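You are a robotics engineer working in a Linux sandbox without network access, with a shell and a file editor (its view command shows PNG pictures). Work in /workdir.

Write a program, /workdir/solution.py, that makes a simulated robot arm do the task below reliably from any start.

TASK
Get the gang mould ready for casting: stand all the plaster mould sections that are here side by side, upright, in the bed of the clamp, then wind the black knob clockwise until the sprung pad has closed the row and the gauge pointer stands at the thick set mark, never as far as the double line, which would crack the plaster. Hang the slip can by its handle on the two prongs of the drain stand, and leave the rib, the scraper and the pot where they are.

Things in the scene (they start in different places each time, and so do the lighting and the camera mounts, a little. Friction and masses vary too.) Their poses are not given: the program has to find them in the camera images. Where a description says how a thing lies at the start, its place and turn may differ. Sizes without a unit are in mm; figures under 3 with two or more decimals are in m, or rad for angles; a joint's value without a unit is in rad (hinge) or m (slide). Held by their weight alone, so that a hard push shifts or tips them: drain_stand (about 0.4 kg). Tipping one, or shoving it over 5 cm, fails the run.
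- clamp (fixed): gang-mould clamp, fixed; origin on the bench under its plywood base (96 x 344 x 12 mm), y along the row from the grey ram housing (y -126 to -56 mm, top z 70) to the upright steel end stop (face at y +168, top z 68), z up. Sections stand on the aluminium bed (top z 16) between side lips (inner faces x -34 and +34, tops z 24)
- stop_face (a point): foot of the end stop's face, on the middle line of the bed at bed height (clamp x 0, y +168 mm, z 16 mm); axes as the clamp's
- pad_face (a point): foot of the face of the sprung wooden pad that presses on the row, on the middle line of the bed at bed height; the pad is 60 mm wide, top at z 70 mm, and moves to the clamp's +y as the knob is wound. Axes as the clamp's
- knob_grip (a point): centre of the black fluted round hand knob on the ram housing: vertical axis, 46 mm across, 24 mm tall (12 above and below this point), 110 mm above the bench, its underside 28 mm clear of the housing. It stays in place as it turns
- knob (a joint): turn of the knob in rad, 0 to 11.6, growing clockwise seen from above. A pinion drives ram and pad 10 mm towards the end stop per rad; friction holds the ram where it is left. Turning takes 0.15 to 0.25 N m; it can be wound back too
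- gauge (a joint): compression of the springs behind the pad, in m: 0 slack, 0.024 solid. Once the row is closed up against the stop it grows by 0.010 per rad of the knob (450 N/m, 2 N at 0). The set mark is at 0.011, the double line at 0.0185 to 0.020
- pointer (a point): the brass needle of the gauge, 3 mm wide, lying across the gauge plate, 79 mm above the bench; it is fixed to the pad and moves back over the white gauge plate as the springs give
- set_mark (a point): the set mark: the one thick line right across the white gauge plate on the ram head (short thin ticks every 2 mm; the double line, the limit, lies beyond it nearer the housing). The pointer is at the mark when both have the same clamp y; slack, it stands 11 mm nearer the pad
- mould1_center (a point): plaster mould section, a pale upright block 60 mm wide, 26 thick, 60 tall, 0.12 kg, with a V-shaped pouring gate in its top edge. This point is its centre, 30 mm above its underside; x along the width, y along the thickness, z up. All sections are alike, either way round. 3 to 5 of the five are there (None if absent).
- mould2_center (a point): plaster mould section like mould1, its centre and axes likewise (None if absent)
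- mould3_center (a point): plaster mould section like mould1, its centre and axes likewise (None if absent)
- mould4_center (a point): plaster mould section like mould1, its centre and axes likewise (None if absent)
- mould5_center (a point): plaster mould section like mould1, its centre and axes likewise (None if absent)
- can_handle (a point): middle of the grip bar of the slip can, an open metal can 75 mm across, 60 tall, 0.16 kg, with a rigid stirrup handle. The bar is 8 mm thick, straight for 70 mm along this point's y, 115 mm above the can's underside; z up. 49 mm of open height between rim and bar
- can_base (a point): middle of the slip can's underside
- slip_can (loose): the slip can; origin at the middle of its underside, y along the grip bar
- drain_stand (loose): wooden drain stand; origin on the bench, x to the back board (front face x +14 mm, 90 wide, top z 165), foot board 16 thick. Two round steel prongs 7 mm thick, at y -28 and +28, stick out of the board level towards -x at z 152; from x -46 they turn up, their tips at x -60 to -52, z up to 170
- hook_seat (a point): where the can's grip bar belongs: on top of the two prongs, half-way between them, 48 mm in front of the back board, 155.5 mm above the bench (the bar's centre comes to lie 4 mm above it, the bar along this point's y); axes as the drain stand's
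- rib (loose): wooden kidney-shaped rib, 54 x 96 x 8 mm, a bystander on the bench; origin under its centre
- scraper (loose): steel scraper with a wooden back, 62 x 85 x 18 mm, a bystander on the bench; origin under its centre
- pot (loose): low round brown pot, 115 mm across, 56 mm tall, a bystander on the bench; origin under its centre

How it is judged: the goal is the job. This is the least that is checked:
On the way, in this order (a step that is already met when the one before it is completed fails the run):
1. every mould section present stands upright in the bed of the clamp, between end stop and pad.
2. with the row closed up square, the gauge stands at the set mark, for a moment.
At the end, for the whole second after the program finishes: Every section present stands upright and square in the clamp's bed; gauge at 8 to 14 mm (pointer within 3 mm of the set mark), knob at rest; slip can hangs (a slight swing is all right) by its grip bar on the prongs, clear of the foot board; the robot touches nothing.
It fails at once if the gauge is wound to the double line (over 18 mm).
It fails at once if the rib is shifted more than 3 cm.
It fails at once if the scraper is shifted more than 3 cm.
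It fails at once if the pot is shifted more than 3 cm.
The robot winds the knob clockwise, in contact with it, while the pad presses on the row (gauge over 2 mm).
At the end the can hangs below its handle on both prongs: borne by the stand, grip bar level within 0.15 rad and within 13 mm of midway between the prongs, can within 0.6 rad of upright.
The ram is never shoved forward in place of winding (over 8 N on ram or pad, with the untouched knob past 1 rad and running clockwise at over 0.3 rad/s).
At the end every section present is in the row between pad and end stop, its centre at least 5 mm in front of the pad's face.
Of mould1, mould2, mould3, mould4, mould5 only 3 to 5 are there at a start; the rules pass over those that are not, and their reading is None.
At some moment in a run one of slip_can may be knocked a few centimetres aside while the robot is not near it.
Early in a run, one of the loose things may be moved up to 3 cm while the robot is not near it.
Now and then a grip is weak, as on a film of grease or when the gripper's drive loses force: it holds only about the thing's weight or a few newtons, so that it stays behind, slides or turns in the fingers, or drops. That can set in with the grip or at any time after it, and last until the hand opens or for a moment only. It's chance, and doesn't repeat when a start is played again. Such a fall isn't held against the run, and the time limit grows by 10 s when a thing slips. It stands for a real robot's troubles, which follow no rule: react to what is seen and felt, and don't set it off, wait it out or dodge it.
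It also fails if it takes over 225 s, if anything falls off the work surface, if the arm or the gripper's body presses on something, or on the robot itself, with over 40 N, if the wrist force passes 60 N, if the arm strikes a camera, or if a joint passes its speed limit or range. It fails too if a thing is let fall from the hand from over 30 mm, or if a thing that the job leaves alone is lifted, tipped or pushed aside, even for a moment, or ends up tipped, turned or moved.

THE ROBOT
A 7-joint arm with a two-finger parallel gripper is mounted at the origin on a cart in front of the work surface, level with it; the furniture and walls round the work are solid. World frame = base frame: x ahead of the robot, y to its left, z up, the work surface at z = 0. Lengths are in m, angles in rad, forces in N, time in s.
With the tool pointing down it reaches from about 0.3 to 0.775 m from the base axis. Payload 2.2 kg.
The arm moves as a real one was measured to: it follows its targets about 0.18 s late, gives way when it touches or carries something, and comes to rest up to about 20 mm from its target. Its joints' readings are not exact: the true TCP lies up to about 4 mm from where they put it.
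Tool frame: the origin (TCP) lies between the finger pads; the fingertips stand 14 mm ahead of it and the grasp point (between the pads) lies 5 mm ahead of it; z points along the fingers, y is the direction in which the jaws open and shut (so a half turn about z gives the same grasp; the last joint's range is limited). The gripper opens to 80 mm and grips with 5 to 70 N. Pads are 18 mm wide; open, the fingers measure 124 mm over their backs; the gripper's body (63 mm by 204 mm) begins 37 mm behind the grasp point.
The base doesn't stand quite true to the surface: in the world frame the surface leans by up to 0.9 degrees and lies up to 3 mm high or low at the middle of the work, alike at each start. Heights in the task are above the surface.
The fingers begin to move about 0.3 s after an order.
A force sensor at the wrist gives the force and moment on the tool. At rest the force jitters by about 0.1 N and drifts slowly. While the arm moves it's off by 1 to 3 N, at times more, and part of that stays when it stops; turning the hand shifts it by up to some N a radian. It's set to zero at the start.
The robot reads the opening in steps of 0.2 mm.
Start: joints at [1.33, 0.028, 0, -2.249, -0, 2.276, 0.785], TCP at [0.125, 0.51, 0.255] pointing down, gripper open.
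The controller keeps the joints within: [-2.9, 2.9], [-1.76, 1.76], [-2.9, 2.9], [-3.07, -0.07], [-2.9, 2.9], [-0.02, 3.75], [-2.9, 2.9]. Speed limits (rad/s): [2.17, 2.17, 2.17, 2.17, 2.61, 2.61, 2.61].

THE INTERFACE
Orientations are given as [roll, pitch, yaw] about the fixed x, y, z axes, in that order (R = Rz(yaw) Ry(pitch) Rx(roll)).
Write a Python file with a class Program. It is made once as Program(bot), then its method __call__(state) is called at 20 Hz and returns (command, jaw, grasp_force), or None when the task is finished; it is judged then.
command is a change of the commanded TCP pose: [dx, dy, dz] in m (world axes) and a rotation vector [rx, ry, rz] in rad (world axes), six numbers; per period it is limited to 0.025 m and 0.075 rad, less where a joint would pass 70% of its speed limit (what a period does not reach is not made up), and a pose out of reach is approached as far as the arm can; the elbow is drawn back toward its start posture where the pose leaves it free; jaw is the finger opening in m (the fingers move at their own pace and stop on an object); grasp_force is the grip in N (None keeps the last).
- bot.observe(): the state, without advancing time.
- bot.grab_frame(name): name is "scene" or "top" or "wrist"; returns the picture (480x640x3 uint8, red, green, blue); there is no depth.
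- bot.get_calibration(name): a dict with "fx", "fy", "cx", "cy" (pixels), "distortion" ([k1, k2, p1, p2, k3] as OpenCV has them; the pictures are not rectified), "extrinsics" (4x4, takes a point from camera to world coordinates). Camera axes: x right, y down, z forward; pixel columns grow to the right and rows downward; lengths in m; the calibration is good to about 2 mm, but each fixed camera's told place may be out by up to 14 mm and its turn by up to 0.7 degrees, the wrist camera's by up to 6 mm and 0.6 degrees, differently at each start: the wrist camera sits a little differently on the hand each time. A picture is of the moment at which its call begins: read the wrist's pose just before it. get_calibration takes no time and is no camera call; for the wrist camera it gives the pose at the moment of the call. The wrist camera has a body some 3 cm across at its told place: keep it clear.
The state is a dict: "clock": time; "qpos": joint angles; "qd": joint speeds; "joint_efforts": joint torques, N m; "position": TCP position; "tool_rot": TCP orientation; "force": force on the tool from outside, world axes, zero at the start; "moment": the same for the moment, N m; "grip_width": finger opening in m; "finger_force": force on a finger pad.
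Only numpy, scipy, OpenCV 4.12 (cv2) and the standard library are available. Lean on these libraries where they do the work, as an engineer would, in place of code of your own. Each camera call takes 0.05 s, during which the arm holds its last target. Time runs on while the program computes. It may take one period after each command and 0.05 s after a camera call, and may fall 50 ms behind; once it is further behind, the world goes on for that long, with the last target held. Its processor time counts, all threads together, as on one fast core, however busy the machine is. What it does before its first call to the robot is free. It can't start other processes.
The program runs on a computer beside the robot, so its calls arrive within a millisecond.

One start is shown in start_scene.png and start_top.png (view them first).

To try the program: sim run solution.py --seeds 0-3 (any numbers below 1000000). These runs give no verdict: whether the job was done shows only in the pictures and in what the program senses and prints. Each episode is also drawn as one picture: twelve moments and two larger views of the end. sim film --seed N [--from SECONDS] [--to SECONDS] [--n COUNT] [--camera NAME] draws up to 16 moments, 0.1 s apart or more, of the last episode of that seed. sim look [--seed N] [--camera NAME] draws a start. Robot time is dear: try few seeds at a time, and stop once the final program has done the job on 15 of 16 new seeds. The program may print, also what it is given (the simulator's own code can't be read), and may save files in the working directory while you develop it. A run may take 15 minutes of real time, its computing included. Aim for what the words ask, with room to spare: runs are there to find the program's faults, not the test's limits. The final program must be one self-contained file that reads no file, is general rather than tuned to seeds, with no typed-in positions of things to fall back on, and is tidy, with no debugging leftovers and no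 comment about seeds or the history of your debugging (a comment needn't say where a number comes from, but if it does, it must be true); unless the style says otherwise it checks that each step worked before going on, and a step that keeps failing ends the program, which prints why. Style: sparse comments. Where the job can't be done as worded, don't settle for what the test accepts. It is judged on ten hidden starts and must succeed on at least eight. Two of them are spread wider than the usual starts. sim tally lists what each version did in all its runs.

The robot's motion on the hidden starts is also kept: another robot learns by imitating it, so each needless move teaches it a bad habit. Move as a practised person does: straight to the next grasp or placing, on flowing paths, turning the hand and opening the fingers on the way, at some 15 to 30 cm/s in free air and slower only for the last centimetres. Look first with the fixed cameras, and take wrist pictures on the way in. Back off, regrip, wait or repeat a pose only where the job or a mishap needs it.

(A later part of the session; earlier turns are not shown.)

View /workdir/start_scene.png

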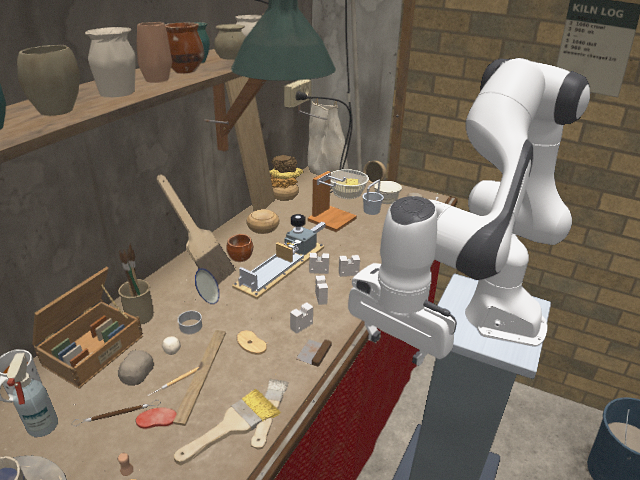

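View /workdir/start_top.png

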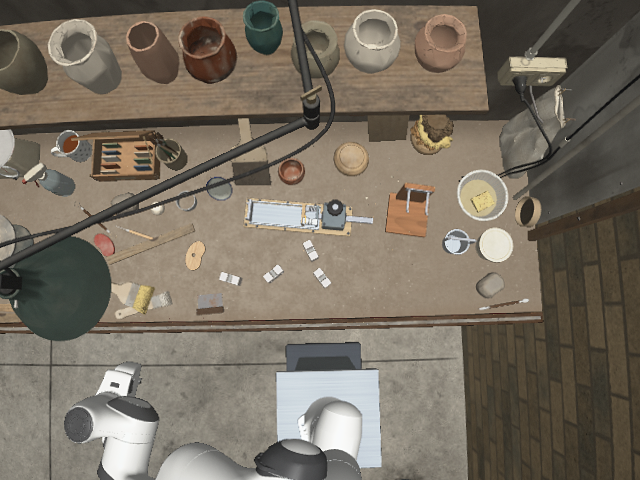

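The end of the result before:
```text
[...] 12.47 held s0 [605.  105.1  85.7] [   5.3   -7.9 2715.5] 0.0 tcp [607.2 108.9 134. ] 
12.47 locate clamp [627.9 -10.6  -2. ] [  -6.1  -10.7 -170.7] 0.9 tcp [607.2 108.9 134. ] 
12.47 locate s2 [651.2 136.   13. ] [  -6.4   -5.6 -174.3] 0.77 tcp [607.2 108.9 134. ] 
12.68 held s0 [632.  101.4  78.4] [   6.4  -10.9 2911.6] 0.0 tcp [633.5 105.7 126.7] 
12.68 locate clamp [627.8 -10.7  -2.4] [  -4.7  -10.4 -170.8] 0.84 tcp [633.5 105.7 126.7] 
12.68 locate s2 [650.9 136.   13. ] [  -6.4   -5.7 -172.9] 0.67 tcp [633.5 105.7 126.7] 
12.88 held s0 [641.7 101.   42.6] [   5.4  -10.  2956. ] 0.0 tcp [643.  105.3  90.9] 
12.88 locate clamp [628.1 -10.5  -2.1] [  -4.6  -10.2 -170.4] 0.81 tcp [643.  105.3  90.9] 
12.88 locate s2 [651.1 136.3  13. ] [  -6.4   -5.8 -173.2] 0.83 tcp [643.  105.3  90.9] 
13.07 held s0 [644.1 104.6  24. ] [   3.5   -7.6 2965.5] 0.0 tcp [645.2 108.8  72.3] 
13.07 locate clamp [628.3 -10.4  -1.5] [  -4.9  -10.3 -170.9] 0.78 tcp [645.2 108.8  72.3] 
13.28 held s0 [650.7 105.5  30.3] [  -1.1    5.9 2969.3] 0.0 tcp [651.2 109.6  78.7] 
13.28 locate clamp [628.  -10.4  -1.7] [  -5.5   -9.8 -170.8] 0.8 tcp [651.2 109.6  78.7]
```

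```bash
cd /workdir; python3 dev/show.py 4 log 2 15; python3 dev/show.py 4 pics 0 15 held,placed
```

View /workdir/dev/m.png

```text
2.02 [293.6 305.1 170.4] 1.64 v26 [ 1.8  0.9 -2.1] F [ 0.2 -0.4  0.6] Mz0.01 w79.9 f0 cpu2 load_section/pick_section/fly
2.08 [301.6 295.5 166.8] 1.66 v26 [ 1.8  1.1 -2.3] F [ 1.6 -0.2  0.9] Mz0.01 w79.9 f0 cpu2 load_section/pick_section/fly
2.12 [309.8 285.8 162.8] 1.67 v26 [ 1.7  1.4 -2.3] F [ 0.1 -0.   0.7] Mz-0.00 w79.9 f0 cpu2 load_section/pick_section/fly
2.17 [317.8 276.1 158.8] 1.69 v26 [ 1.7  1.6 -2.1] F [ 0.8 -0.7  1. ] Mz0.01 w79.9 f0 cpu3 load_section/pick_section/fly
2.23 [325.5 266.8 154.6] 1.70 v25 [ 2.   1.5 -1.8] F [ 0.7 -0.7  0.2] Mz0.01 w79.9 f0 cpu2 load_section/pick_section/fly
2.27 [332.9 257.7 150.5] 1.71 v25 [ 2.7  1.1 -1.6] F [ 0.4 -0.2 -0.5] Mz-0.01 w79.9 f0 cpu3 load_section/pick_section/fly
2.33 [340.2 248.4 146.4] 1.73 v25 [ 3.4  0.9 -1.4] F [ 0.5 -0.1  0.3] Mz-0.01 w79.9 f0 cpu2 load_section/pick_section/fly
2.38 [347.6 238.8 142.4] 1.74 v26 [ 4.1  1.1 -1.3] F [ 1.7 -1.  -0.7] Mz0.01 w79.9 f0 cpu2 load_section/pick_section/fly
2.42 [355.2 229.1 138.6] 1.75 v25 [ 4.6  1.4 -1.4] F [ 0.8 -1.4 -0.4] Mz-0.00 w79.9 f0 cpu2 load_section/pick_section/fly
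2.48 [363.2 219.9 135.3] 1.77 v25 [ 4.6  1.1 -1.9] F [ 1.1 -1.3  0.1] Mz-0.00 w79.9 f0 cpu3 load_section/pick_section/fly
2.52 [371.4 211.3 132.3] 1.78 v24 [ 4.4  0.3 -2.8] F [ 0.8 -1.   0.2] Mz-0.00 w79.9 f0 cpu2 load_section/pick_section/fly
2.58 [379.6 203.2 129.4] 1.79 v24 [ 4.  -0.8 -3.6] F [ 1.6 -1.  -0.1] Mz0.01 w79.9 f0 cpu1 load_section/pick_section/fly
2.67 [394.2 187.8 123.1] 1.81 v20 [ 2.5 -0.7 -3.6] F [ 2.2 -1.3  0.6] Mz0.00 w79.9 f0 cpu24 load_section/pick_section/fly
2.73 [399.5 181.2 120. ] 1.82 v16 [ 1.5  0.8 -2.6] F [ 1.8 -1.2 -0.2] Mz0.01 w79.9 f0 cpu1 load_section/pick_section/fly
2.77 [403.2 176.3 117.3] 1.82 v11 [ 0.7  2.3 -1.3] F [ 1.5 -1.9 -0.1] Mz-0.01 w79.9 f0 cpu1 load_section/pick_section/fly
2.88 [406.3 173.3 114.5] 1.83 v2 [-0.5  3.   0.5] F [ 1.7 -1.6 -0.7] Mz-0.00 w79.9 f0 cpu11 load_section/pick_section/fly
2.92 [406.7 174.6 114.4] 1.83 v4 [-0.7  1.6  0.6] F [ 1.7 -0.6  0.1] Mz0.00 w79.9 f0 cpu2 load_section/pick_section/fly
2.98 [406.6 176.5 114.8] 1.84 v4 [-0.4 -0.5  0.2] F [ 1.6 -0.   0.1] Mz-0.00 w79.9 f0 cpu1 load_section/pick_section
3.08 [406.6 179.1 112.3] 1.85 v6 [ 2.2 -4.3 -3.5] F [1.  0.1 1.2] Mz0.00 w79.9 f0 cpu11 load_section/pick_section
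3.12 [407.3 178.3 108.2] 1.86 v11 [ 3.4 -4.5 -7.3] F [1.1 0.6 1.3] Mz0.01 w79.9 f0 cpu1 load_section/pick_section
3.17 [408.2 176.2 102.7] 1.87 v13 [  4.1  -3.3 -11.1] F [ 1.3 -0.7  1.3] Mz-0.00 w79.9 f0 cpu1 load_section/pick_section
3.27 [411.3 172.   88.4] 1.88 v16 [ 2.1 -0.2 -9.5] F [ 2.5 -1.3  0.5] Mz-0.00 w79.9 f0 cpu11 load_section/pick_section
3.33 [412.7 171.   80.6] 1.88 v15 [ 0.6  0.4 -4. ] F [ 2.6 -1.6  0.4] Mz0.01 w79.9 f0 cpu2 load_section/pick_section
3.38 [413.6 170.6  73.6] 1.89 v13 [-0.4  0.5  1.4] F [ 2.7 -0.6 -0.7] Mz0.02 w79.9 f0 cpu1 load_section/pick_section
3.48 [413.3 171.8  65.2] 1.89 v5 [-0.2 -1.   3.8] F [ 2.  -0.9 -1.1] Mz0.01 w79.9 f0 cpu10 load_section/pick_section
3.52 [413.  173.2  63.8] 1.89 v3 [ 0.1 -2.4  1.2] F [ 1.4 -0.6 -0.4] Mz-0.00 w79.9 f0 cpu1 load_section/pick_section
3.58 [412.8 174.4  63.3] 1.89 v2 [ 0.4 -3.6 -2.7] F [ 1.7 -0.5  0.5] Mz0.01 w79.9 f0 cpu1 load_section/pick_section
3.67 [413.1 174.8  59.5] 1.89 v7 [-0.  -4.  -7.4] F [ 1.2 -0.2  0.5] Mz0.00 w79.9 f0 cpu10 load_section/pick_section
3.73 [413.  173.4  55.2] 1.89 v10 [ 0.1 -2.5 -6.5] F [ 1.9 -0.9  1.4] Mz0.01 w79.9 f0 cpu1 load_section/pick_section/close/wait
3.77 [412.8 171.5  50.4] 1.89 v10 [ 0.4 -0.7 -4. ] F [ 1.3 -0.8  0.1] Mz0.01 w79.9 f0 cpu0 load_section/pick_section/close/wait
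3.83 [412.6 170.2  46. ] 1.89 v8 [ 0.6  0.6 -1.1] F [ 1.2 -1.7 -0.4] Mz-0.00 w79.9 f0 cpu1 load_section/pick_section/close/wait
3.88 [412.8 170.2  42.9] 1.89 v5 [0.5 0.5 1.3] F [ 1.1 -1.  -1.4] Mz0.00 w79.9 f0 cpu1 load_section/pick_section/close/wait
3.92 [413.3 171.3  41.6] 1.89 v3 [ 0.  -0.7  2.4] F [ 1.4 -0.8 -1.2] Mz0.02 w79.9 f0 cpu1 load_section/pick_section/close/wait
3.98 [414.  172.8  41.6] 1.89 v3 [-0.6 -2.2  2.4] F [ 1.2 -0.9 -0.3] Mz0.00 w79.9 f0 cpu1 load_section/pick_section/close/wait
4.03 [414.8 173.8  42.1] 1.89 v2 [-1.3 -3.3  1.9] F [ 1.5 -0.5 -0.4] Mz-0.00 w79.9 f0 cpu1 load_section/pick_section/close/wait
4.08 [415.3 174.   42.3] 1.89 v1 [-1.8 -3.5  1.7] F [ 1.5 -0.4 -0.1] Mz0.00 w77.9 f0 cpu1 load_section/pick_section/close
4.12 [415.5 173.6  42.3] 1.89 v1 [-2.  -3.   1.7] F [ 1.3 -1.  -0.4] Mz-0.01 w73.8 f0 cpu1 load_section/pick_section/close
4.17 [415.7 173.   42.3] 1.89 v1 [-2.2 -2.5  1.8] F [ 1.2 -1.4  0.1] Mz-0.01 w69.2 f0 cpu1 load_section/pick_section/close
4.22 [415.8 172.6  42.2] 1.89 v1 [-2.3 -2.1  1.8] F [ 1.1 -1.2 -0.1] Mz0.01 w64.2 f0 cpu1 load_section/pick_section/close
4.28 [415.8 172.5  42.1] 1.89 v0 [-2.3 -1.9  1.9] F [ 2.6 -0.9 -0.4] Mz-0.01 w59.7 f40 cpu1 load_section/pick_section/close
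4.33 [415.8 172.5  42.1] 1.89 v0 [-2.3 -1.9  1.9] F [ 1.4 -1.4  0.9] Mz-0.01 w59.7 f40 cpu12 load_section/place_section/fly
4.38 [415.9 172.4  42.1] 1.89 v0 [-2.4 -1.9  1.9] F [ 1.3 -1.1  0.6] Mz-0.02 w59.7 f40 cpu1 load_section/place_section/fly
4.42 [415.9 172.4  42.1] 1.89 v0 [-2.4 -1.9  1.9] F [ 1.4 -0.9  0.4] Mz-0.01 w59.7 f40 cpu1 load_section/place_section/fly
4.47 [415.9 172.4  42.2] 1.89 v0 [-2.4 -1.8  1.9] F [ 1.3 -0.8 -0.2] Mz0.00 w59.7 f40 cpu1 load_section/place_section/fly
4.53 [416.  172.3  42.2] 1.89 v0 [-2.5 -1.8  1.8] F [ 1.5 -0.8 -0.9] Mz0.01 w59.7 f40 cpu2 load_section/place_section/fly
4.58 [416.1 172.2  42.3] 1.90 v1 [-2.6 -1.6  1.8] F [ 1.3 -0.7 -1.5] Mz-0.01 w59.7 f40 cpu1 load_section/place_section/fly
4.62 [416.4 172.1  42.8] 1.90 v2 [-2.9 -1.6  1.6] F [ 1.9 -1.3 -1.8] Mz0.01 w59.7 f40 cpu2 load_section/place_section/fly
4.67 [416.1 172.5  44.1] 1.90 v4 [-2.7 -1.9  1.8] F [ 2.  -0.8 -2. ] Mz0.00 w59.7 f40 cpu1 load_section/place_section/fly
4.72 [415.6 173.   46.6] 1.90 v6 [-2.1 -2.5  2.5] F [ 1.7 -0.9 -2.3] Mz0.01 w59.7 f40 cpu2 load_section/place_section/fly
4.78 [415.2 173.5  50.5] 1.89 v10 [-1.7 -2.9  3.5] F [ 1.4 -1.  -2.1] Mz-0.00 w59.7 f40 cpu2 load_section/place_section/fly
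4.83 [415.6 173.7  56.3] 1.89 v14 [-2.1 -3.1  4.6] F [ 1.3 -0.6 -1.6] Mz0.02 w59.7 f40 cpu2 load_section/place_section/fly
4.88 [417.1 173.5  64.1] 1.89 v18 [-3.  -3.   5.3] F [ 1.5  0.5 -1.6] Mz0.01 w59.7 f40 cpu2 load_section/place_section/fly
4.92 [419.3 172.8  73.6] 1.89 v21 [-3.3 -2.5  5.4] F [ 1.  -0.1 -1.6] Mz0.01 w59.7 f40 cpu2 load_section/place_section/fly
4.97 [422.1 172.   84.3] 1.88 v23 [-2.1 -2.2  4.7] F [ 0.2 -0.8 -1.8] Mz0.01 w59.7 f40 cpu3 load_section/place_section/fly
5.03 [426.2 171.3  95.6] 1.86 v25 [ 0.2 -2.3  3.2] F [ 0.1 -0.4 -1.4] Mz0.02 w59.7 f40 cpu3 load_section/place_section/fly
5.08 [432.2 170.8 106.6] 1.85 v26 [ 3.1 -2.8  0.8] F [-0.5  0.9 -0.9] Mz0.02 w59.7 f40 cpu1 load_section/place_section/fly
5.12 [440.5 170.  116.7] 1.83 v27 [ 5.8 -3.3 -2. ] F [-0.   0.2 -0.8] Mz0.03 w59.7 f40 cpu2 load_section/place_section/fly
5.17 [451.3 168.3 124.7] 1.80 v27 [ 7.4 -3.1 -4.6] F [ 0.2  0.3 -0. ] Mz0.01 w59.7 f40 cpu2 load_section/place_section/fly
5.22 [463.5 165.4 130.6] 1.78 v28 [ 8.1 -1.8 -7. ] F [ 1.2 -0.3 -0.8] Mz0.01 w59.7 f40 cpu2 load_section/place_section/fly
5.28 [476.5 161.8 134.2] 1.75 v28 [ 8.   0.3 -8.9] F [ 0.9 -0.8  0.6] Mz0.00 w59.7 f40 cpu2 load_section/place_section/fly
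5.38 [503.1 154.9 135.2] 1.69 v27 [ 7.2  4.2 -9.3] F [-0.2 -0.4  0.1] Mz0.00 w59.7 f40 cpu40 load_section/place_section/fly
5.42 [515.9 152.7 133.4] 1.67 v25 [ 7.4  4.9 -7.5] F [ 1.5 -1.3 -0.7] Mz-0.03 w59.7 f40 cpu1 load_section/place_section/fly
5.47 [527.  151.3 130.6] 1.65 v22 [ 9.1  4.8 -4.7] F [ 1.1 -1.4 -2.1] Mz0.04 w59.7 f40 cpu1 load_section/place_section/fly
5.58 [549.9 150.4 126.7] 1.59 v26 [12.   2.6 -0.8] F [ 0.3  0.2 -2. ] Mz0.01 w59.7 f40 cpu10 load_section/place_section/fly
5.62 [563.5 149.9 126.9] 1.56 v28 [11.3  1.6 -1. ] F [ 1.3  0.2 -1.7] Mz-0.03 w59.7 f40 cpu2 load_section/place_section/fly
5.67 [576.7 148.7 127.8] 1.54 v25 [11.2  1.1 -1.8] F [ 1.3 -0.1 -0.4] Mz0.03 w59.7 f40 cpu2 load_section/place_section/fly
5.78 [601.8 144.4 129.6] 1.49 v25 [12.1  1.3 -3.7] F [ 0.2 -0.5  0.2] Mz0.01 w59.7 f40 cpu11 load_section/place_section/fly
5.83 [613.8 141.4 129.8] 1.46 v24 [12.1  2.  -3.9] F [ 1.3 -0.8 -0.4] Mz-0.02 w59.7 f40 cpu1 load_section/place_section/fly
5.88 [624.2 138.4 129.1] 1.44 v20 [11.9  3.2 -3.3] F [ 0.8 -0.8 -0.5] Mz-0.01 w59.7 f40 cpu1 load_section/place_section/line_up
5.97 [640.2 134.  122.9] 1.41 v17 [ 8.7  5.7 -2.4] F [ 2.5 -1.5  0.2] Mz-0.01 w59.7 f40 cpu11 load_section/place_section/line_up
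6.03 [644.7 133.2 116.5] 1.40 v16 [ 6.9  6.3 -3.5] F [ 1.8 -0.8 -0.3] Mz-0.01 w59.7 f40 cpu1 load_section/place_section/line_up
6.08 [646.8 133.3 108.7] 1.40 v17 [ 6.   6.1 -5.3] F [ 1.5 -0.5 -0.4] Mz0.02 w59.7 f40 cpu2 load_section/place_section/line_up
6.17 [647.2 135.6  90.3] 1.40 v19 [ 6.   3.8 -4. ] F [ 0.8  0.7 -2.3] Mz0.01 w59.7 f40 cpu12 load_section/place_section/line_up
6.22 [646.9 136.6  81.6] 1.40 v16 [6.6 2.8 0.6] F [ 1.   0.8 -1.9] Mz0.01 w59.7 f40 cpu2 load_section/place_section/line_up
6.28 [646.5 136.9  74.5] 1.40 v12 [7.1 2.4 6.4] F [-0.4  0.  -3.2] Mz0.01 w59.7 f40 cpu1 load_section/place_section/line_up
6.33 [646.3 136.8  70.5] 1.40 v4 [ 7.4  2.5 10.4] F [-1.1 -0.2 -3.6] Mz-0.01 w59.7 f40 cpu2 load_section/place_section/line_up
6.38 [647.6 136.5  70.2] 1.40 v5 [ 6.1  2.7 10.7] F [-0.2 -0.3 -3. ] Mz0.01 w59.7 f40 cpu3 load_section/place_section/line_up
6.42 [650.1 136.6  72.6] 1.40 v9 [3.6 2.7 8.3] F [ 0.  -0.1 -2.3] Mz0.00 w59.7 f40 cpu3 load_section/place_section/line_up
6.47 [652.9 136.9  75.7] 1.40 v8 [0.9 2.3 5.1] F [ 0.8 -0.5 -1.3] Mz0.00 w59.7 f40 cpu3 load_section/place_section/line_up
6.53 [654.2 137.3  78.1] 1.40 v4 [-0.5  1.9  2.8] F [ 1.3  0.1 -0.1] Mz0.00 w59.7 f40 cpu3 load_section/place_section/line_up
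6.58 [654.  137.7  79.1] 1.40 v2 [-0.3  1.6  1.8] F [ 0.3  0.2 -0.6] Mz0.00 w59.7 f40 cpu2 load_section/place_section/line_up
6.62 [653.4 138.1  78.9] 1.40 v2 [0.3 1.2 2. ] F [ 0.4 -0.1 -1. ] Mz0.01 w59.7 f40 cpu2 load_section/place_section
6.67 [653.1 138.6  78.6] 1.40 v1 [0.7 0.7 2.2] F [ 0.3 -0.3 -1.3] Mz0.00 w59.7 f40 cpu1 load_section/place_section
6.72 [653.  139.   78.6] 1.40 v1 [0.7 0.3 2.3] F [ 0.6 -0.  -1.3] Mz-0.00 w59.7 f40 cpu1 load_section/place_section
6.78 [652.9 139.1  78.5] 1.40 v0 [0.8 0.1 2.3] F [ 0.6 -0.1 -1.2] Mz0.00 w59.7 f40 cpu1 load_section/place_section
6.83 [653.  139.1  78.5] 1.40 v0 [0.8 0.1 2.4] F [ 0.7 -0.2 -1.1] Mz0.01 w59.7 f40 cpu1 load_section/place_section
6.88 [653.  139.1  78.5] 1.40 v0 [0.8 0.1 2.4] F [ 0.8 -0.3 -1.2] Mz0.00 w59.7 f40 cpu1 load_section/place_section
6.92 [653.  139.3  78.4] 1.40 v0 [ 0.8 -0.1  2.3] F [ 0.9 -0.1 -1. ] Mz0.00 w59.7 f40 cpu1 load_section/place_section
6.97 [652.9 139.6  78.3] 1.40 v1 [ 0.9 -0.3  2.1] F [ 1.  -0.3 -1.1] Mz0.01 w59.7 f40 cpu1 load_section/place_section
7.03 [652.8 139.7  78.1] 1.40 v0 [ 1.  -0.4  1.6] F [ 0.5 -0.1 -1.2] Mz0.00 w59.7 f40 cpu1 load_section/place_section
7.08 [652.7 139.6  77.9] 1.40 v1 [ 1.1 -0.3  0.7] F [ 0.5 -0.2 -1. ] Mz0.01 w59.7 f40 cpu1 load_section/place_section
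7.12 [652.6 139.4  77.7] 1.40 v1 [ 1.1 -0.1 -0.6] F [ 0.8 -0.3 -1.1] Mz0.00 w59.7 f40 cpu1 load_section/place_section
7.17 [652.5 139.1  77.3] 1.40 v2 [ 1.3  0.3 -2.1] F [ 0.8 -0.2 -0.7] Mz0.01 w59.7 f40 cpu1 load_section/place_section
7.22 [652.2 138.8  76.3] 1.40 v3 [ 1.6  0.6 -3.3] F [ 0.7 -0.3 -0.6] Mz-0.00 w59.7 f40 cpu1 load_section/place_section
7.28 [651.6 138.5  74.6] 1.40 v4 [ 2.2  0.9 -3.9] F [ 0.8 -0.  -0.3] Mz0.00 w59.7 f40 cpu1 load_section/place_section
7.33 [651.  138.3  72.3] 1.40 v5 [ 2.8  1.2 -3.8] F [ 1.2  0.2 -0.5] Mz0.00 w59.7 f40 cpu1 load_section/place_section
7.38 [650.6 138.1  69.6] 1.40 v6 [ 3.2  1.4 -3.3] F [ 0.3 -0.2 -1.2] Mz0.01 w59.7 f40 cpu1 load_section/place_section
7.42 [650.5 138.1  66.8] 1.40 v6 [ 3.3  1.5 -2.5] F [ 0.3  0.2 -1.2] Mz-0.01 w59.7 f40 cpu1 load_section/place_section
7.47 [650.6 138.2  64.2] 1.40 v5 [ 3.3  1.3 -1.6] F [ 0.3  0.  -1.2] Mz-0.01 w59.7 f40 cpu2 load_section/place_section
7.53 [650.7 138.5  62.2] 1.40 v2 [ 3.2  1.1 -0.9] F [-9.1 -1.5 21.1] Mz0.01 w59.7 f40 cpu1 load_section/place_section/release
7.58 [651.5 138.9  62.6] 1.40 v1 [ 2.4  0.7 -2.2] F [ 0.3  0.2 -0.8] Mz0.01 w59.7 f40 cpu1 load_section/place_section/release
7.62 [651.8 139.2  62.7] 1.40 v0 [ 2.   0.4 -2.7] F [ 0.8  0.3 -1. ] Mz0.01 w59.7 f40 cpu1 load_section/place_section/release
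7.67 [651.7 139.2  62.4] 1.40 v2 [ 2.2  0.4 -2.5] F [ 0.6  0.4 -1.1] Mz0.00 w59.7 f40 cpu2 load_section/place_section/release
7.72 [651.8 139.1  62.3] 1.40 v1 [ 2.   0.5 -2.5] F [0.3 0.2 0.1] Mz0.00 w59.7 f40 cpu1 load_section/place_section/release
7.78 [652.  139.   62.3] 1.40 v0 [ 1.9  0.6 -2.5] F [ 0.2 -0.1 -0.5] Mz0.00 w59.7 f40 cpu1 load_section/place_section/release
7.83 [652.1 139.   62.3] 1.40 v0 [ 1.7  0.6 -2.5] F [ 0.6 -0.  -1. ] Mz0.01 w59.7 f40 cpu1 load_section/place_section/release
7.92 [652.1 139.1  62.2] 1.40 v0 [ 1.8  0.5 -2.4] F [ 0.6  0.3 -0.5] Mz0.00 w66.1 f0 cpu25 load_section/pick_section/fly
7.97 [652.1 139.1  62.1] 1.40 v0 [ 1.8  0.5 -2.3] F [ 0.5  0.3 -0.5] Mz0.00 w70.6 f0 cpu1 load_section/pick_section/fly
8.03 [652.1 139.   62.1] 1.40 v0 [ 1.7  0.6 -2.3] F [ 0.5  0.3 -0.3] Mz0.02 w75.6 f0 cpu1 load_section/pick_section/fly
8.07 [652.2 139.   62. ] 1.40 v0 [ 1.7  0.6 -2.2] F [ 0.5  0.2 -0.5] Mz0.01 w78.3 f0 cpu1 load_section/pick_section/fly
8.12 [652.3 138.9  62. ] 1.40 v0 [ 1.6  0.7 -2.2] F [ 0.5  0.1 -0.5] Mz0.00 w79.4 f0 cpu1 load_section/pick_section/fly
8.18 [652.5 138.9  62.2] 1.40 v1 [ 1.4  0.7 -2.4] F [ 0.3  0.  -0.7] Mz0.01 w79.9 f0 cpu1 load_section/pick_section/fly
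8.22 [653.1 139.   62.9] 1.40 v2 [ 0.8  0.6 -2.2] F [ 0.9  0.5 -0.8] Mz0.01 w79.9 f0 cpu2 load_section/pick_section/fly
8.28 [653.7 138.9  64.7] 1.40 v5 [ 0.2  0.7 -0.9] F [ 0.4  0.6 -1.1] Mz0.02 w79.9 f0 cpu1 load_section/pick_section/fly
8.32 [654.3 138.8  68.1] 1.39 v9 [-0.4  0.8  1.6] F [ 0.2  0.5 -1.5] Mz0.02 w79.9 f0 cpu1 load_section/pick_section/fly
8.38 [654.7 139.   73.8] 1.38 v14 [-1.2  0.5  4.4] F [-0.5  0.2 -1.9] Mz0.02 w79.9 f0 cpu2 load_section/pick_section/fly
8.43 [654.9 139.8  81.7] 1.37 v18 [-2.8 -0.4  6.2] F [-0.5  0.6 -1.6] Mz0.02 w79.9 f0 cpu1 load_section/pick_section/fly
8.47 [654.4 140.5  91.6] 1.35 v21 [-5.2 -1.5  6. ] F [ 0.7  1.  -0.3] Mz0.02 w79.9 f0 cpu1 load_section/pick_section/fly
8.53 [652.4 140.7 101.8] 1.32 v21 [-7.8 -2.3  3.6] F [-0.2  0.1 -0.1] Mz0.03 w79.9 f0 cpu2 load_section/pick_section/fly
8.57 [648.1 140.  110.7] 1.28 v20 [-9.8 -2.5 -0.2] F [0.6 0.3 0.9] Mz0.04 w79.9 f0 cpu1 load_section/pick_section/fly
8.62 [640.5 138.4 116.8] 1.22 v20 [-10.   -1.9  -3.8] F [ 0.8 -0.4  1.5] Mz0.01 w79.9 f0 cpu1 load_section/pick_section/fly
8.68 [630.8 136.5 119.5] 1.17 v21 [-9.2 -1.3 -5.9] F [ 1.3 -0.   1.5] Mz0.02 w79.9 f0 cpu1 load_section/pick_section/fly
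8.72 [620.6 135.  119.3] 1.10 v21 [-8.2 -1.  -5.8] F [0.2 1.  1.1] Mz0.00 w79.9 f0 cpu2 load_section/pick_section/fly
8.78 [610.8 134.2 117.2] 1.04 v20 [-7.6 -1.4 -3.6] F [0.6 1.2 0.8] Mz-0.00 w79.9 f0 cpu2 load_section/pick_section/fly
8.82 [601.1 133.7 114.2] 0.98 v21 [-7.1 -2.2 -0.7] F [-0.1  1.9 -0.5] Mz-0.00 w79.9 f0 cpu1 load_section/pick_section/fly
8.88 [591.5 133.  111.6] 0.91 v20 [-6.7 -2.8  1.9] F [-0.3  1.7 -0.5] Mz-0.01 w79.9 f0 cpu2 load_section/pick_section/fly
8.93 [582.  131.9 110.4] 0.85 v19 [-6.5 -2.9  3.2] F [-0.3  2.7 -0.8] Mz-0.01 w79.9 f0 cpu1 load_section/pick_section/fly
8.97 [573.2 130.3 110.7] 0.78 v17 [-6.8 -2.6  2.8] F [ 1.   2.2 -1.1] Mz-0.01 w79.9 f0 cpu1 load_section/pick_section/fly
9.03 [564.8 128.6 112.3] 0.72 v17 [-7.7 -2.1  1.3] F [ 0.1  2.  -0.5] Mz-0.01 w79.9 f0 cpu2 load_section/pick_section/fly
9.07 [556.4 127.1 114.1] 0.65 v18 [-8.5 -1.9 -0.6] F [0.2 1.9 1.4] Mz-0.02 w79.9 f0 cpu2 load_section/pick_section/fly
9.12 [547.3 125.8 115.4] 0.59 v19 [-8.6 -1.8 -1.8] F [0.1 1.3 1.5] Mz-0.01 w79.9 f0 cpu2 load_section/pick_section/fly
9.18 [537.4 124.7 115.8] 0.52 v20 [-8.  -1.9 -2.2] F [-0.8  2.7  1.2] Mz-0.02 w79.9 f0 cpu2 load_section/pick_section/fly
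9.28 [517.5 122.4 114.8] 0.39 v19 [-6.4 -2.1 -1.3] F [ 0.8  1.9 -0.1] Mz-0.02 w79.9 f0 cpu21 load_section/pick_section/fly
9.32 [508.5 121.5 114.4] 0.33 v17 [-6.5 -2.5 -0.8] F [-0.6  3.   0.7] Mz-0.07 w79.9 f0 cpu2 load_section/pick_section/fly
9.38 [500.8 120.8 114.2] 0.29 v14 [-7.2 -2.9 -0.7] F [-0.1  3.5  0.1] Mz0.00 w79.9 f0 cpu1 load_section/pick_section/fly
9.47 [487.8 118.9 114.8] 0.19 v12 [-6.7 -2.7 -1.3] F [0.7 3.9 0.7] Mz-0.06 w79.9 f0 cpu10 load_section/pick_section/fly
9.53 [482.3 118.  115.3] 0.15 v10 [-4.8 -2.2 -1.8] F [ 0.1  3.2 -0. ] Mz-0.07 w79.9 f0 cpu1 load_section/pick_section/fly
9.57 [478.2 117.2 115.9] 0.13 v7 [-2.5 -1.8 -2.3] F [-0.5  3.2  0.7] Mz-0.09 w79.9 f0 cpu1 load_section/pick_section/fly
9.68 [476.3 116.1 115.5] 0.13 v3 [-0.  -1.8 -3.5] F [0.8 3.8 1.3] Mz-0.02 w79.9 f0 cpu10 load_section/pick_section
9.72 [477.1 115.3 113.5] 0.13 v6 [ 0.3 -1.7 -6. ] F [0.3 3.8 1. ] Mz-0.02 w79.9 f0 cpu1 load_section/pick_section
9.78 [477.6 114.1 109.9] 0.13 v9 [  0.6  -1.1 -10.2] F [0.6 3.3 1.7] Mz-0.02 w79.9 f0 cpu1 load_section/pick_section
9.88 [477.4 111.9  97. ] 0.13 v16 [  0.9   0.6 -14.1] F [-0.2  2.6  1.3] Mz-0.03 w79.9 f0 cpu10 load_section/pick_section
9.93 [476.8 111.1  88.7] 0.14 v17 [  1.    1.3 -10.3] F [0.6 3.  0.2] Mz-0.03 w79.9 f0 cpu1 load_section/pick_section
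9.97 [476.  110.6  80.6] 0.14 v15 [ 1.4  1.9 -3.8] F [ 0.1  2.6 -0.3] Mz-0.01 w79.9 f0 cpu1 load_section/pick_section
10.07 [475.5 111.1  70.4] 0.14 v5 [1.7 1.4 3.8] F [-0.6  3.2 -1.6] Mz-0.02 w79.9 f0 cpu10 load_section/pick_section
10.12 [476.5 112.4  69.3] 0.14 v4 [0.8 0.2 2.3] F [-0.1  3.7 -1. ] Mz-0.03 w79.9 f0 cpu1 load_section/pick_section
10.18 [478.2 113.7  70. ] 0.14 v5 [-0.8 -1.1 -1.9] F [0.3 3.6 0.6] Mz-0.03 w79.9 f0 cpu1 load_section/pick_section
10.28 [479.6 114.7  69. ] 0.14 v5 [-2.2 -2.  -9.5] F [0.3 3.9 1.2] Mz-0.03 w79.9 f0 cpu10 load_section/pick_section
10.32 [479.1 113.9  65.3] 0.15 v10 [ -1.7  -1.3 -10.2] F [0.2 3.6 0.2] Mz-0.02 w79.9 f0 cpu1 load_section/pick_section
10.38 [478.2 112.6  60.3] 0.15 v11 [-0.7  0.1 -9.1] F [-0.2  3.3 -0.5] Mz-0.03 w79.9 f0 cpu1 load_section/pick_section
10.43 [477.6 111.5  54.9] 0.15 v11 [-0.1  1.2 -6.8] F [-0.3  3.1 -0.6] Mz-0.04 w79.9 f0 cpu1 load_section/pick_section/close/wait
10.47 [477.6 111.2  50.1] 0.15 v9 [-0.1  1.5 -4.1] F [-0.1  2.8 -0.8] Mz-0.03 w79.9 f0 cpu2 load_section/pick_section/close/wait
10.53 [478.  111.8  46.5] 0.15 v6 [-0.6  0.9 -1.7] F [-0.3  3.3 -1.4] Mz-0.03 w79.9 f0 cpu1 load_section/pick_section/close/wait
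10.57 [478.7 112.9  44.4] 0.15 v4 [-1.2 -0.2 -0.1] F [ 0.3  3.5 -1.1] Mz-0.02 w79.9 f0 cpu0 load_section/pick_section/close/wait
10.62 [479.4 114.   43.9] 0.15 v2 [-2.  -1.3  0.3] F [ 0.2  3.6 -0.7] Mz-0.01 w79.9 f0 cpu1 load_section/pick_section/close/wait
10.68 [480.1 114.5  44.2] 0.15 v2 [-2.7 -1.8 -0. ] F [0.2 3.8 0.3] Mz-0.02 w79.9 f0 cpu1 load_section/pick_section/close/wait
10.72 [480.7 114.4  44.5] 0.15 v1 [-3.3 -1.8 -0.3] F [ 0.1  3.5 -0.2] Mz-0.02 w79.9 f0 cpu1 load_section/pick_section/close/wait
10.78 [480.9 114.   44.5] 0.15 v1 [-3.5 -1.3 -0.3] F [ 0.1  3.2 -0.2] Mz-0.03 w77.9 f0 cpu1 load_section/pick_section/close
10.82 [481.  113.6  44.5] 0.15 v1 [-3.5 -1.  -0.3] F [ 0.3  3.2 -0.2] Mz-0.03 w73.8 f0 cpu1 load_section/pick_section/close
10.88 [481.  113.5  44.4] 0.15 v0 [-3.5 -0.9 -0.2] F [-0.1  3.3 -0.3] Mz-0.04 w69.2 f0 cpu2 load_section/pick_section/close
10.93 [480.9 113.7  44.3] 0.15 v1 [-3.4 -1.  -0.1] F [ 0.1  3.5 -0.3] Mz-0.03 w64.2 f0 cpu1 load_section/pick_section/close
10.97 [480.8 113.9  44.3] 0.15 v0 [-3.4 -1.2 -0.1] F [0.4 3.5 0.4] Mz-0.02 w59.9 f40 cpu1 load_section/pick_section/close
11.03 [480.8 114.   44.3] 0.15 v0 [-3.3 -1.3 -0.1] F [-0.   3.6  1.5] Mz-0.04 w59.7 f40 cpu16 load_section/place_section/fly
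11.07 [480.8 114.   44.3] 0.15 v0 [-3.3 -1.3 -0.1] F [-0.2  3.6  2.2] Mz-0.05 w59.7 f40 cpu1 load_section/place_section/fly
11.12 [480.8 114.   44.3] 0.15 v0 [-3.3 -1.3 -0.1] F [-0.2  3.5  2.1] Mz-0.05 w59.7 f40 cpu3 load_section/place_section/fly
11.18 [480.8 114.   44.3] 0.15 v0 [-3.3 -1.3 -0. ] F [0.5 3.6 1.6] Mz-0.01 w59.9 f22 cpu2 load_section/place_section/fly
11.22 [480.8 113.8  44.2] 0.16 v0 [-3.3 -1.2 -0. ] F [-0.1  3.8  0.6] Mz-0.04 w59.9 f5 cpu1 load_section/place_section/fly
11.28 [480.8 113.8  44.2] 0.16 v0 [-3.3 -1.2  0. ] F [0.1 3.9 0.2] Mz-0.02 w59.9 f3 cpu2 load_section/place_section/fly
11.32 [480.5 113.8  44.5] 0.16 v1 [-3.  -1.1  0.1] F [ 0.1  3.4 -1.2] Mz-0.03 w59.9 f3 cpu2 load_section/place_section/fly
11.38 [480.1 114.1  45.6] 0.16 v4 [-2.6 -1.4  0.5] F [-0.6  3.5 -1. ] Mz-0.02 w59.9 f3 cpu2 load_section/place_section/fly
11.43 [479.9 114.6  48.1] 0.17 v6 [-2.4 -1.9  1.2] F [-0.2  3.3 -1.5] Mz-0.03 w59.9 f3 cpu2 load_section/place_section/fly
11.47 [480.3 115.2  52.1] 0.18 v10 [-2.5 -2.6  2.1] F [ 0.6  3.8 -2. ] Mz-0.05 w59.9 f3 cpu3 load_section/place_section/fly
11.53 [481.4 115.7  58. ] 0.19 v14 [-2.3 -3.   3.1] F [-0.3  3.7 -2.7] Mz-0.05 w59.9 f3 cpu2 load_section/place_section/fly
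11.57 [483.4 115.7  65.8] 0.20 v18 [-1.5 -3.1  3.8] F [-0.8  4.  -2.5] Mz-0.05 w59.9 f3 cpu2 load_section/place_section/fly
11.62 [486.9 115.2  75.4] 0.23 v23 [-0.5 -2.6  3.8] F [-1.1  3.  -1.9] Mz-0.06 w53.1 f0 cpu2 load_section/place_section/fly
11.68 [492.2 114.3  86.5] 0.27 v27 [ 0.5 -1.8  2.7] F [ 0.2  3.2 -1.1] Mz-0.05 w43.1 f0 cpu2 load_section/place_section/fly
11.72 [499.1 113.4  98.5] 0.32 v29 [ 1.3 -0.9  0.7] F [-0.4  3.9 -0.4] Mz-0.04 w33.1 f0 cpu2 load_section/place_section/fly
11.78 [507.2 112.5 110.5] 0.38 v29 [ 1.7 -0.1 -1.8] F [ 0.1  2.9 -0.1] Mz-0.02 w23.2 f0 cpu2 load_section/place_section/fly
11.88 [524.6 110.8 130.3] 0.51 v23 [ 2.3  1.4 -6.3] F [-1.   1.8  2.4] Mz-0.02 w4.8 f0 cpu38 load_section/place_section/fly
11.93 [532.5 110.1 136.6] 0.57 v18 [ 3.4  2.1 -7.7] F [-0.3  1.9  2.9] Mz0.04 w1.6 f0 cpu1 load_section/place_section/fly
11.97 [539.2 109.5 140.3] 0.62 v13 [ 5.8  2.6 -8.5] F [1.5 2.  1.6] Mz-0.03 w0.7 f0 cpu1 load_section/place_section/fly
12.07 [551.3 109.3 142. ] 0.72 v13 [11.7  2.6 -8.3] F [-0.6  1.9  0.6] Mz-0.02 w0.5 f0 cpu19 load_section/place_section/fly
12.12 [558.2 109.7 141.1] 0.78 v14 [13.8  2.2 -7.5] F [-0.3  2.2  0.2] Mz0.04 w0.5 f0 cpu1 load_section/place_section/fly
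12.18 [564.8 110.  139.6] 0.83 v13 [16.1  1.8 -5.9] F [-0.8  1.9  0.3] Mz-0.03 w0.5 f0 cpu1 load_section/place_section/fly
12.28 [578.6 110.3 136.5] 0.93 v15 [20.2  1.5 -2.9] F [-0.2  2.2 -0.3] Mz-0.01 w0.5 f0 cpu14 load_section/place_section/fly
12.32 [586.2 110.3 135.6] 0.99 v16 [21.4  1.3 -2. ] F [-0.   2.5  1.2] Mz0.05 w0.5 f0 cpu1 load_section/place_section/fly
12.38 [593.5 110.1 134.9] 1.04 v14 [23.   1.5 -1.3] F [0.6 0.6 1.1] Mz-0.03 w0.5 f0 cpu1 load_section/place_section/fly
12.47 [607.2 108.9 134. ] 1.14 v14 [25.6  1.9 -0.3] F [-0.6  0.4  0.1] Mz-0.02 w0.5 f0 cpu13 load_section/place_section/fly
12.53 [614.3 108.4 133.7] 1.21 v14 [24.7  2.1 -0.1] F [ 0.4 -0.  -0.2] Mz0.05 w0.5 f0 cpu1 load_section/place_section/fly
12.57 [621.  107.7 133. ] 1.25 v13 [22.6  2.5 -0.3] F [-0.1  0.6  0.3] Mz-0.03 w0.5 f0 cpu1 load_section/place_section/line_up
12.68 [633.5 105.7 126.7] 1.34 v16 [14.3  4.2 -2.8] F [1.8 1.2 2.2] Mz0.04 w0.5 f0 cpu14 load_section/place_section/line_up
12.72 [637.2 104.5 119.2] 1.37 v19 [11.   5.3 -3.6] F [0.9 0.6 0.9] Mz0.03 w0.5 f0 cpu1 load_section/place_section/line_up
12.78 [639.3 103.8 109.9] 1.38 v20 [ 9.   6.1 -4.2] F [ 0.7 -0.7  0.5] Mz0.03 w0.5 f0 cpu1 load_section/place_section/line_up
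12.88 [643.  105.3  90.9] 1.39 v18 [ 5.3  4.7 -2.8] F [ 1.   0.3 -0.1] Mz-0.00 w0.5 f0 cpu14 load_section/place_section/line_up
12.93 [643.9 106.5  82.7] 1.39 v15 [ 4.5  3.5 -0. ] F [ 0.2 -0.2 -0.7] Mz0.01 w0.5 f0 cpu1 load_section/place_section/line_up
12.97 [644.3 107.6  76.5] 1.39 v11 [4.2 2.5 3.6] F [ 0.4  0.4 -0.8] Mz0.01 w0.5 f0 cpu1 load_section/place_section/line_up
13.07 [645.2 108.8  72.3] 1.39 v4 [3.3 1.5 7.1] F [ 0.1  0.6 -1.5] Mz-0.00 w0.5 f0 cpu12 load_section/place_section/line_up
13.12 [647. 109.  74.] 1.40 v7 [1.5 1.2 5.4] F [-0.  -0.1 -0.9] Mz0.00 w0.5 f0 cpu2 load_section/place_section/line_up
13.18 [649.4 109.4  76.4] 1.40 v6 [-0.8  0.9  3. ] F [1.  0.5 0.1] Mz0.01 w0.5 f0 cpu1 load_section/place_section/line_up
13.28 [651.2 109.6  78.7] 1.40 v0 [-2.6  0.6  0.7] F [0.5 0.2 0.7] Mz0.00 w0.5 f0 cpu13 load_section/place_section
13.32 [650.8 109.5  78.5] 1.40 v1 [-2.3  0.7  0.9] F [0.1 0.3 0.2] Mz0.00 w0.5 f0 cpu1 load_section/place_section
13.38 [650.5 109.5  78.3] 1.40 v0 [-1.9  0.8  1. ] F [0.2 0.3 0.2] Mz0.00 w0.5 f0 cpu1 load_section/place_section
13.43 [650.4 109.5  78.3] 1.40 v0 [-1.8  0.8  1.1] F [0.6 0.4 0.3] Mz0.00 w0.5 f0 cpu1 load_section/place_section
13.47 [650.4 109.5  78.3] 1.40 v0 [-1.7  0.8  1.1] F [ 0.4  0.2 -0. ] Mz0.00 w0.5 f0 cpu1 load_section/place_section
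13.53 [650.4 109.5  78.3] 1.40 v0 [-1.6  0.9  1. ] F [0.5 0.1 0.3] Mz0.00 w0.5 f0 cpu1 load_section/place_section
13.57 [650.4 109.5  78.3] 1.40 v0 [-1.5  0.8  1. ] F [ 0.3  0.2 -0.1] Mz0.01 w0.5 f0 cpu1 load_section/place_section
13.62 [650.3 109.7  78.3] 1.40 v0 [-1.4  0.7  0.7] F [ 0.4  0.4 -0. ] Mz0.00 w0.5 f0 cpu1 load_section/place_section
13.68 [650.3 109.9  78.3] 1.40 v0 [-1.4  0.6 -0. ] F [0.3 0.5 0.2] Mz0.01 w0.5 f0 cpu1 load_section/place_section
13.72 [650.2 110.1  78.3] 1.40 v1 [-1.3  0.4 -1.1] F [0.5 0.3 0.3] Mz0.00 w0.5 f0 cpu1 load_section/place_section
13.78 [650.1 110.3  77.9] 1.40 v1 [-1.2  0.1 -2.3] F [0.3 0.2 0.2] Mz0.00 w0.5 f0 cpu1 load_section/place_section
13.82 [649.7 110.5  77. ] 1.40 v3 [-0.8 -0.  -3.3] F [ 0.9 -0.   0.5] Mz0.01 w0.5 f0 cpu1 load_section/place_section
13.88 [649.  110.5  75.3] 1.40 v4 [-0.2 -0.1 -3.8] F [0.4 0.3 0. ] Mz0.02 w0.5 f0 cpu1 load_section/place_section
13.93 [648.1 110.5  73. ] 1.40 v6 [ 0.7 -0.1 -3.7] F [0.6 0.1 0.3] Mz0.01 w0.5 f0 cpu1 load_section/place_section
13.97 [647.2 110.5  70.3] 1.40 v6 [ 1.5 -0.  -3.2] F [0.1 0.5 0.5] Mz0.00 w0.5 f0 cpu1 load_section/place_section
14.03 [646.9 110.4  67.5] 1.40 v5 [ 1.9  0.1 -2.4] F [-0.2  0.1  0.4] Mz0.00 w0.5 f0 cpu1 load_section/place_section
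14.07 [646.8 110.3  65.1] 1.40 v4 [ 1.9  0.2 -1.6] F [ 0.9  0.6 -0.2] Mz0.00 w0.5 f0 cpu1 load_section/place_section
14.12 [646.8 110.2  63. ] 1.40 v4 [ 1.9  0.2 -1.6] F [ 0.7  0.6 -0.4] Mz0.00 w0.5 f0 cpu2
```

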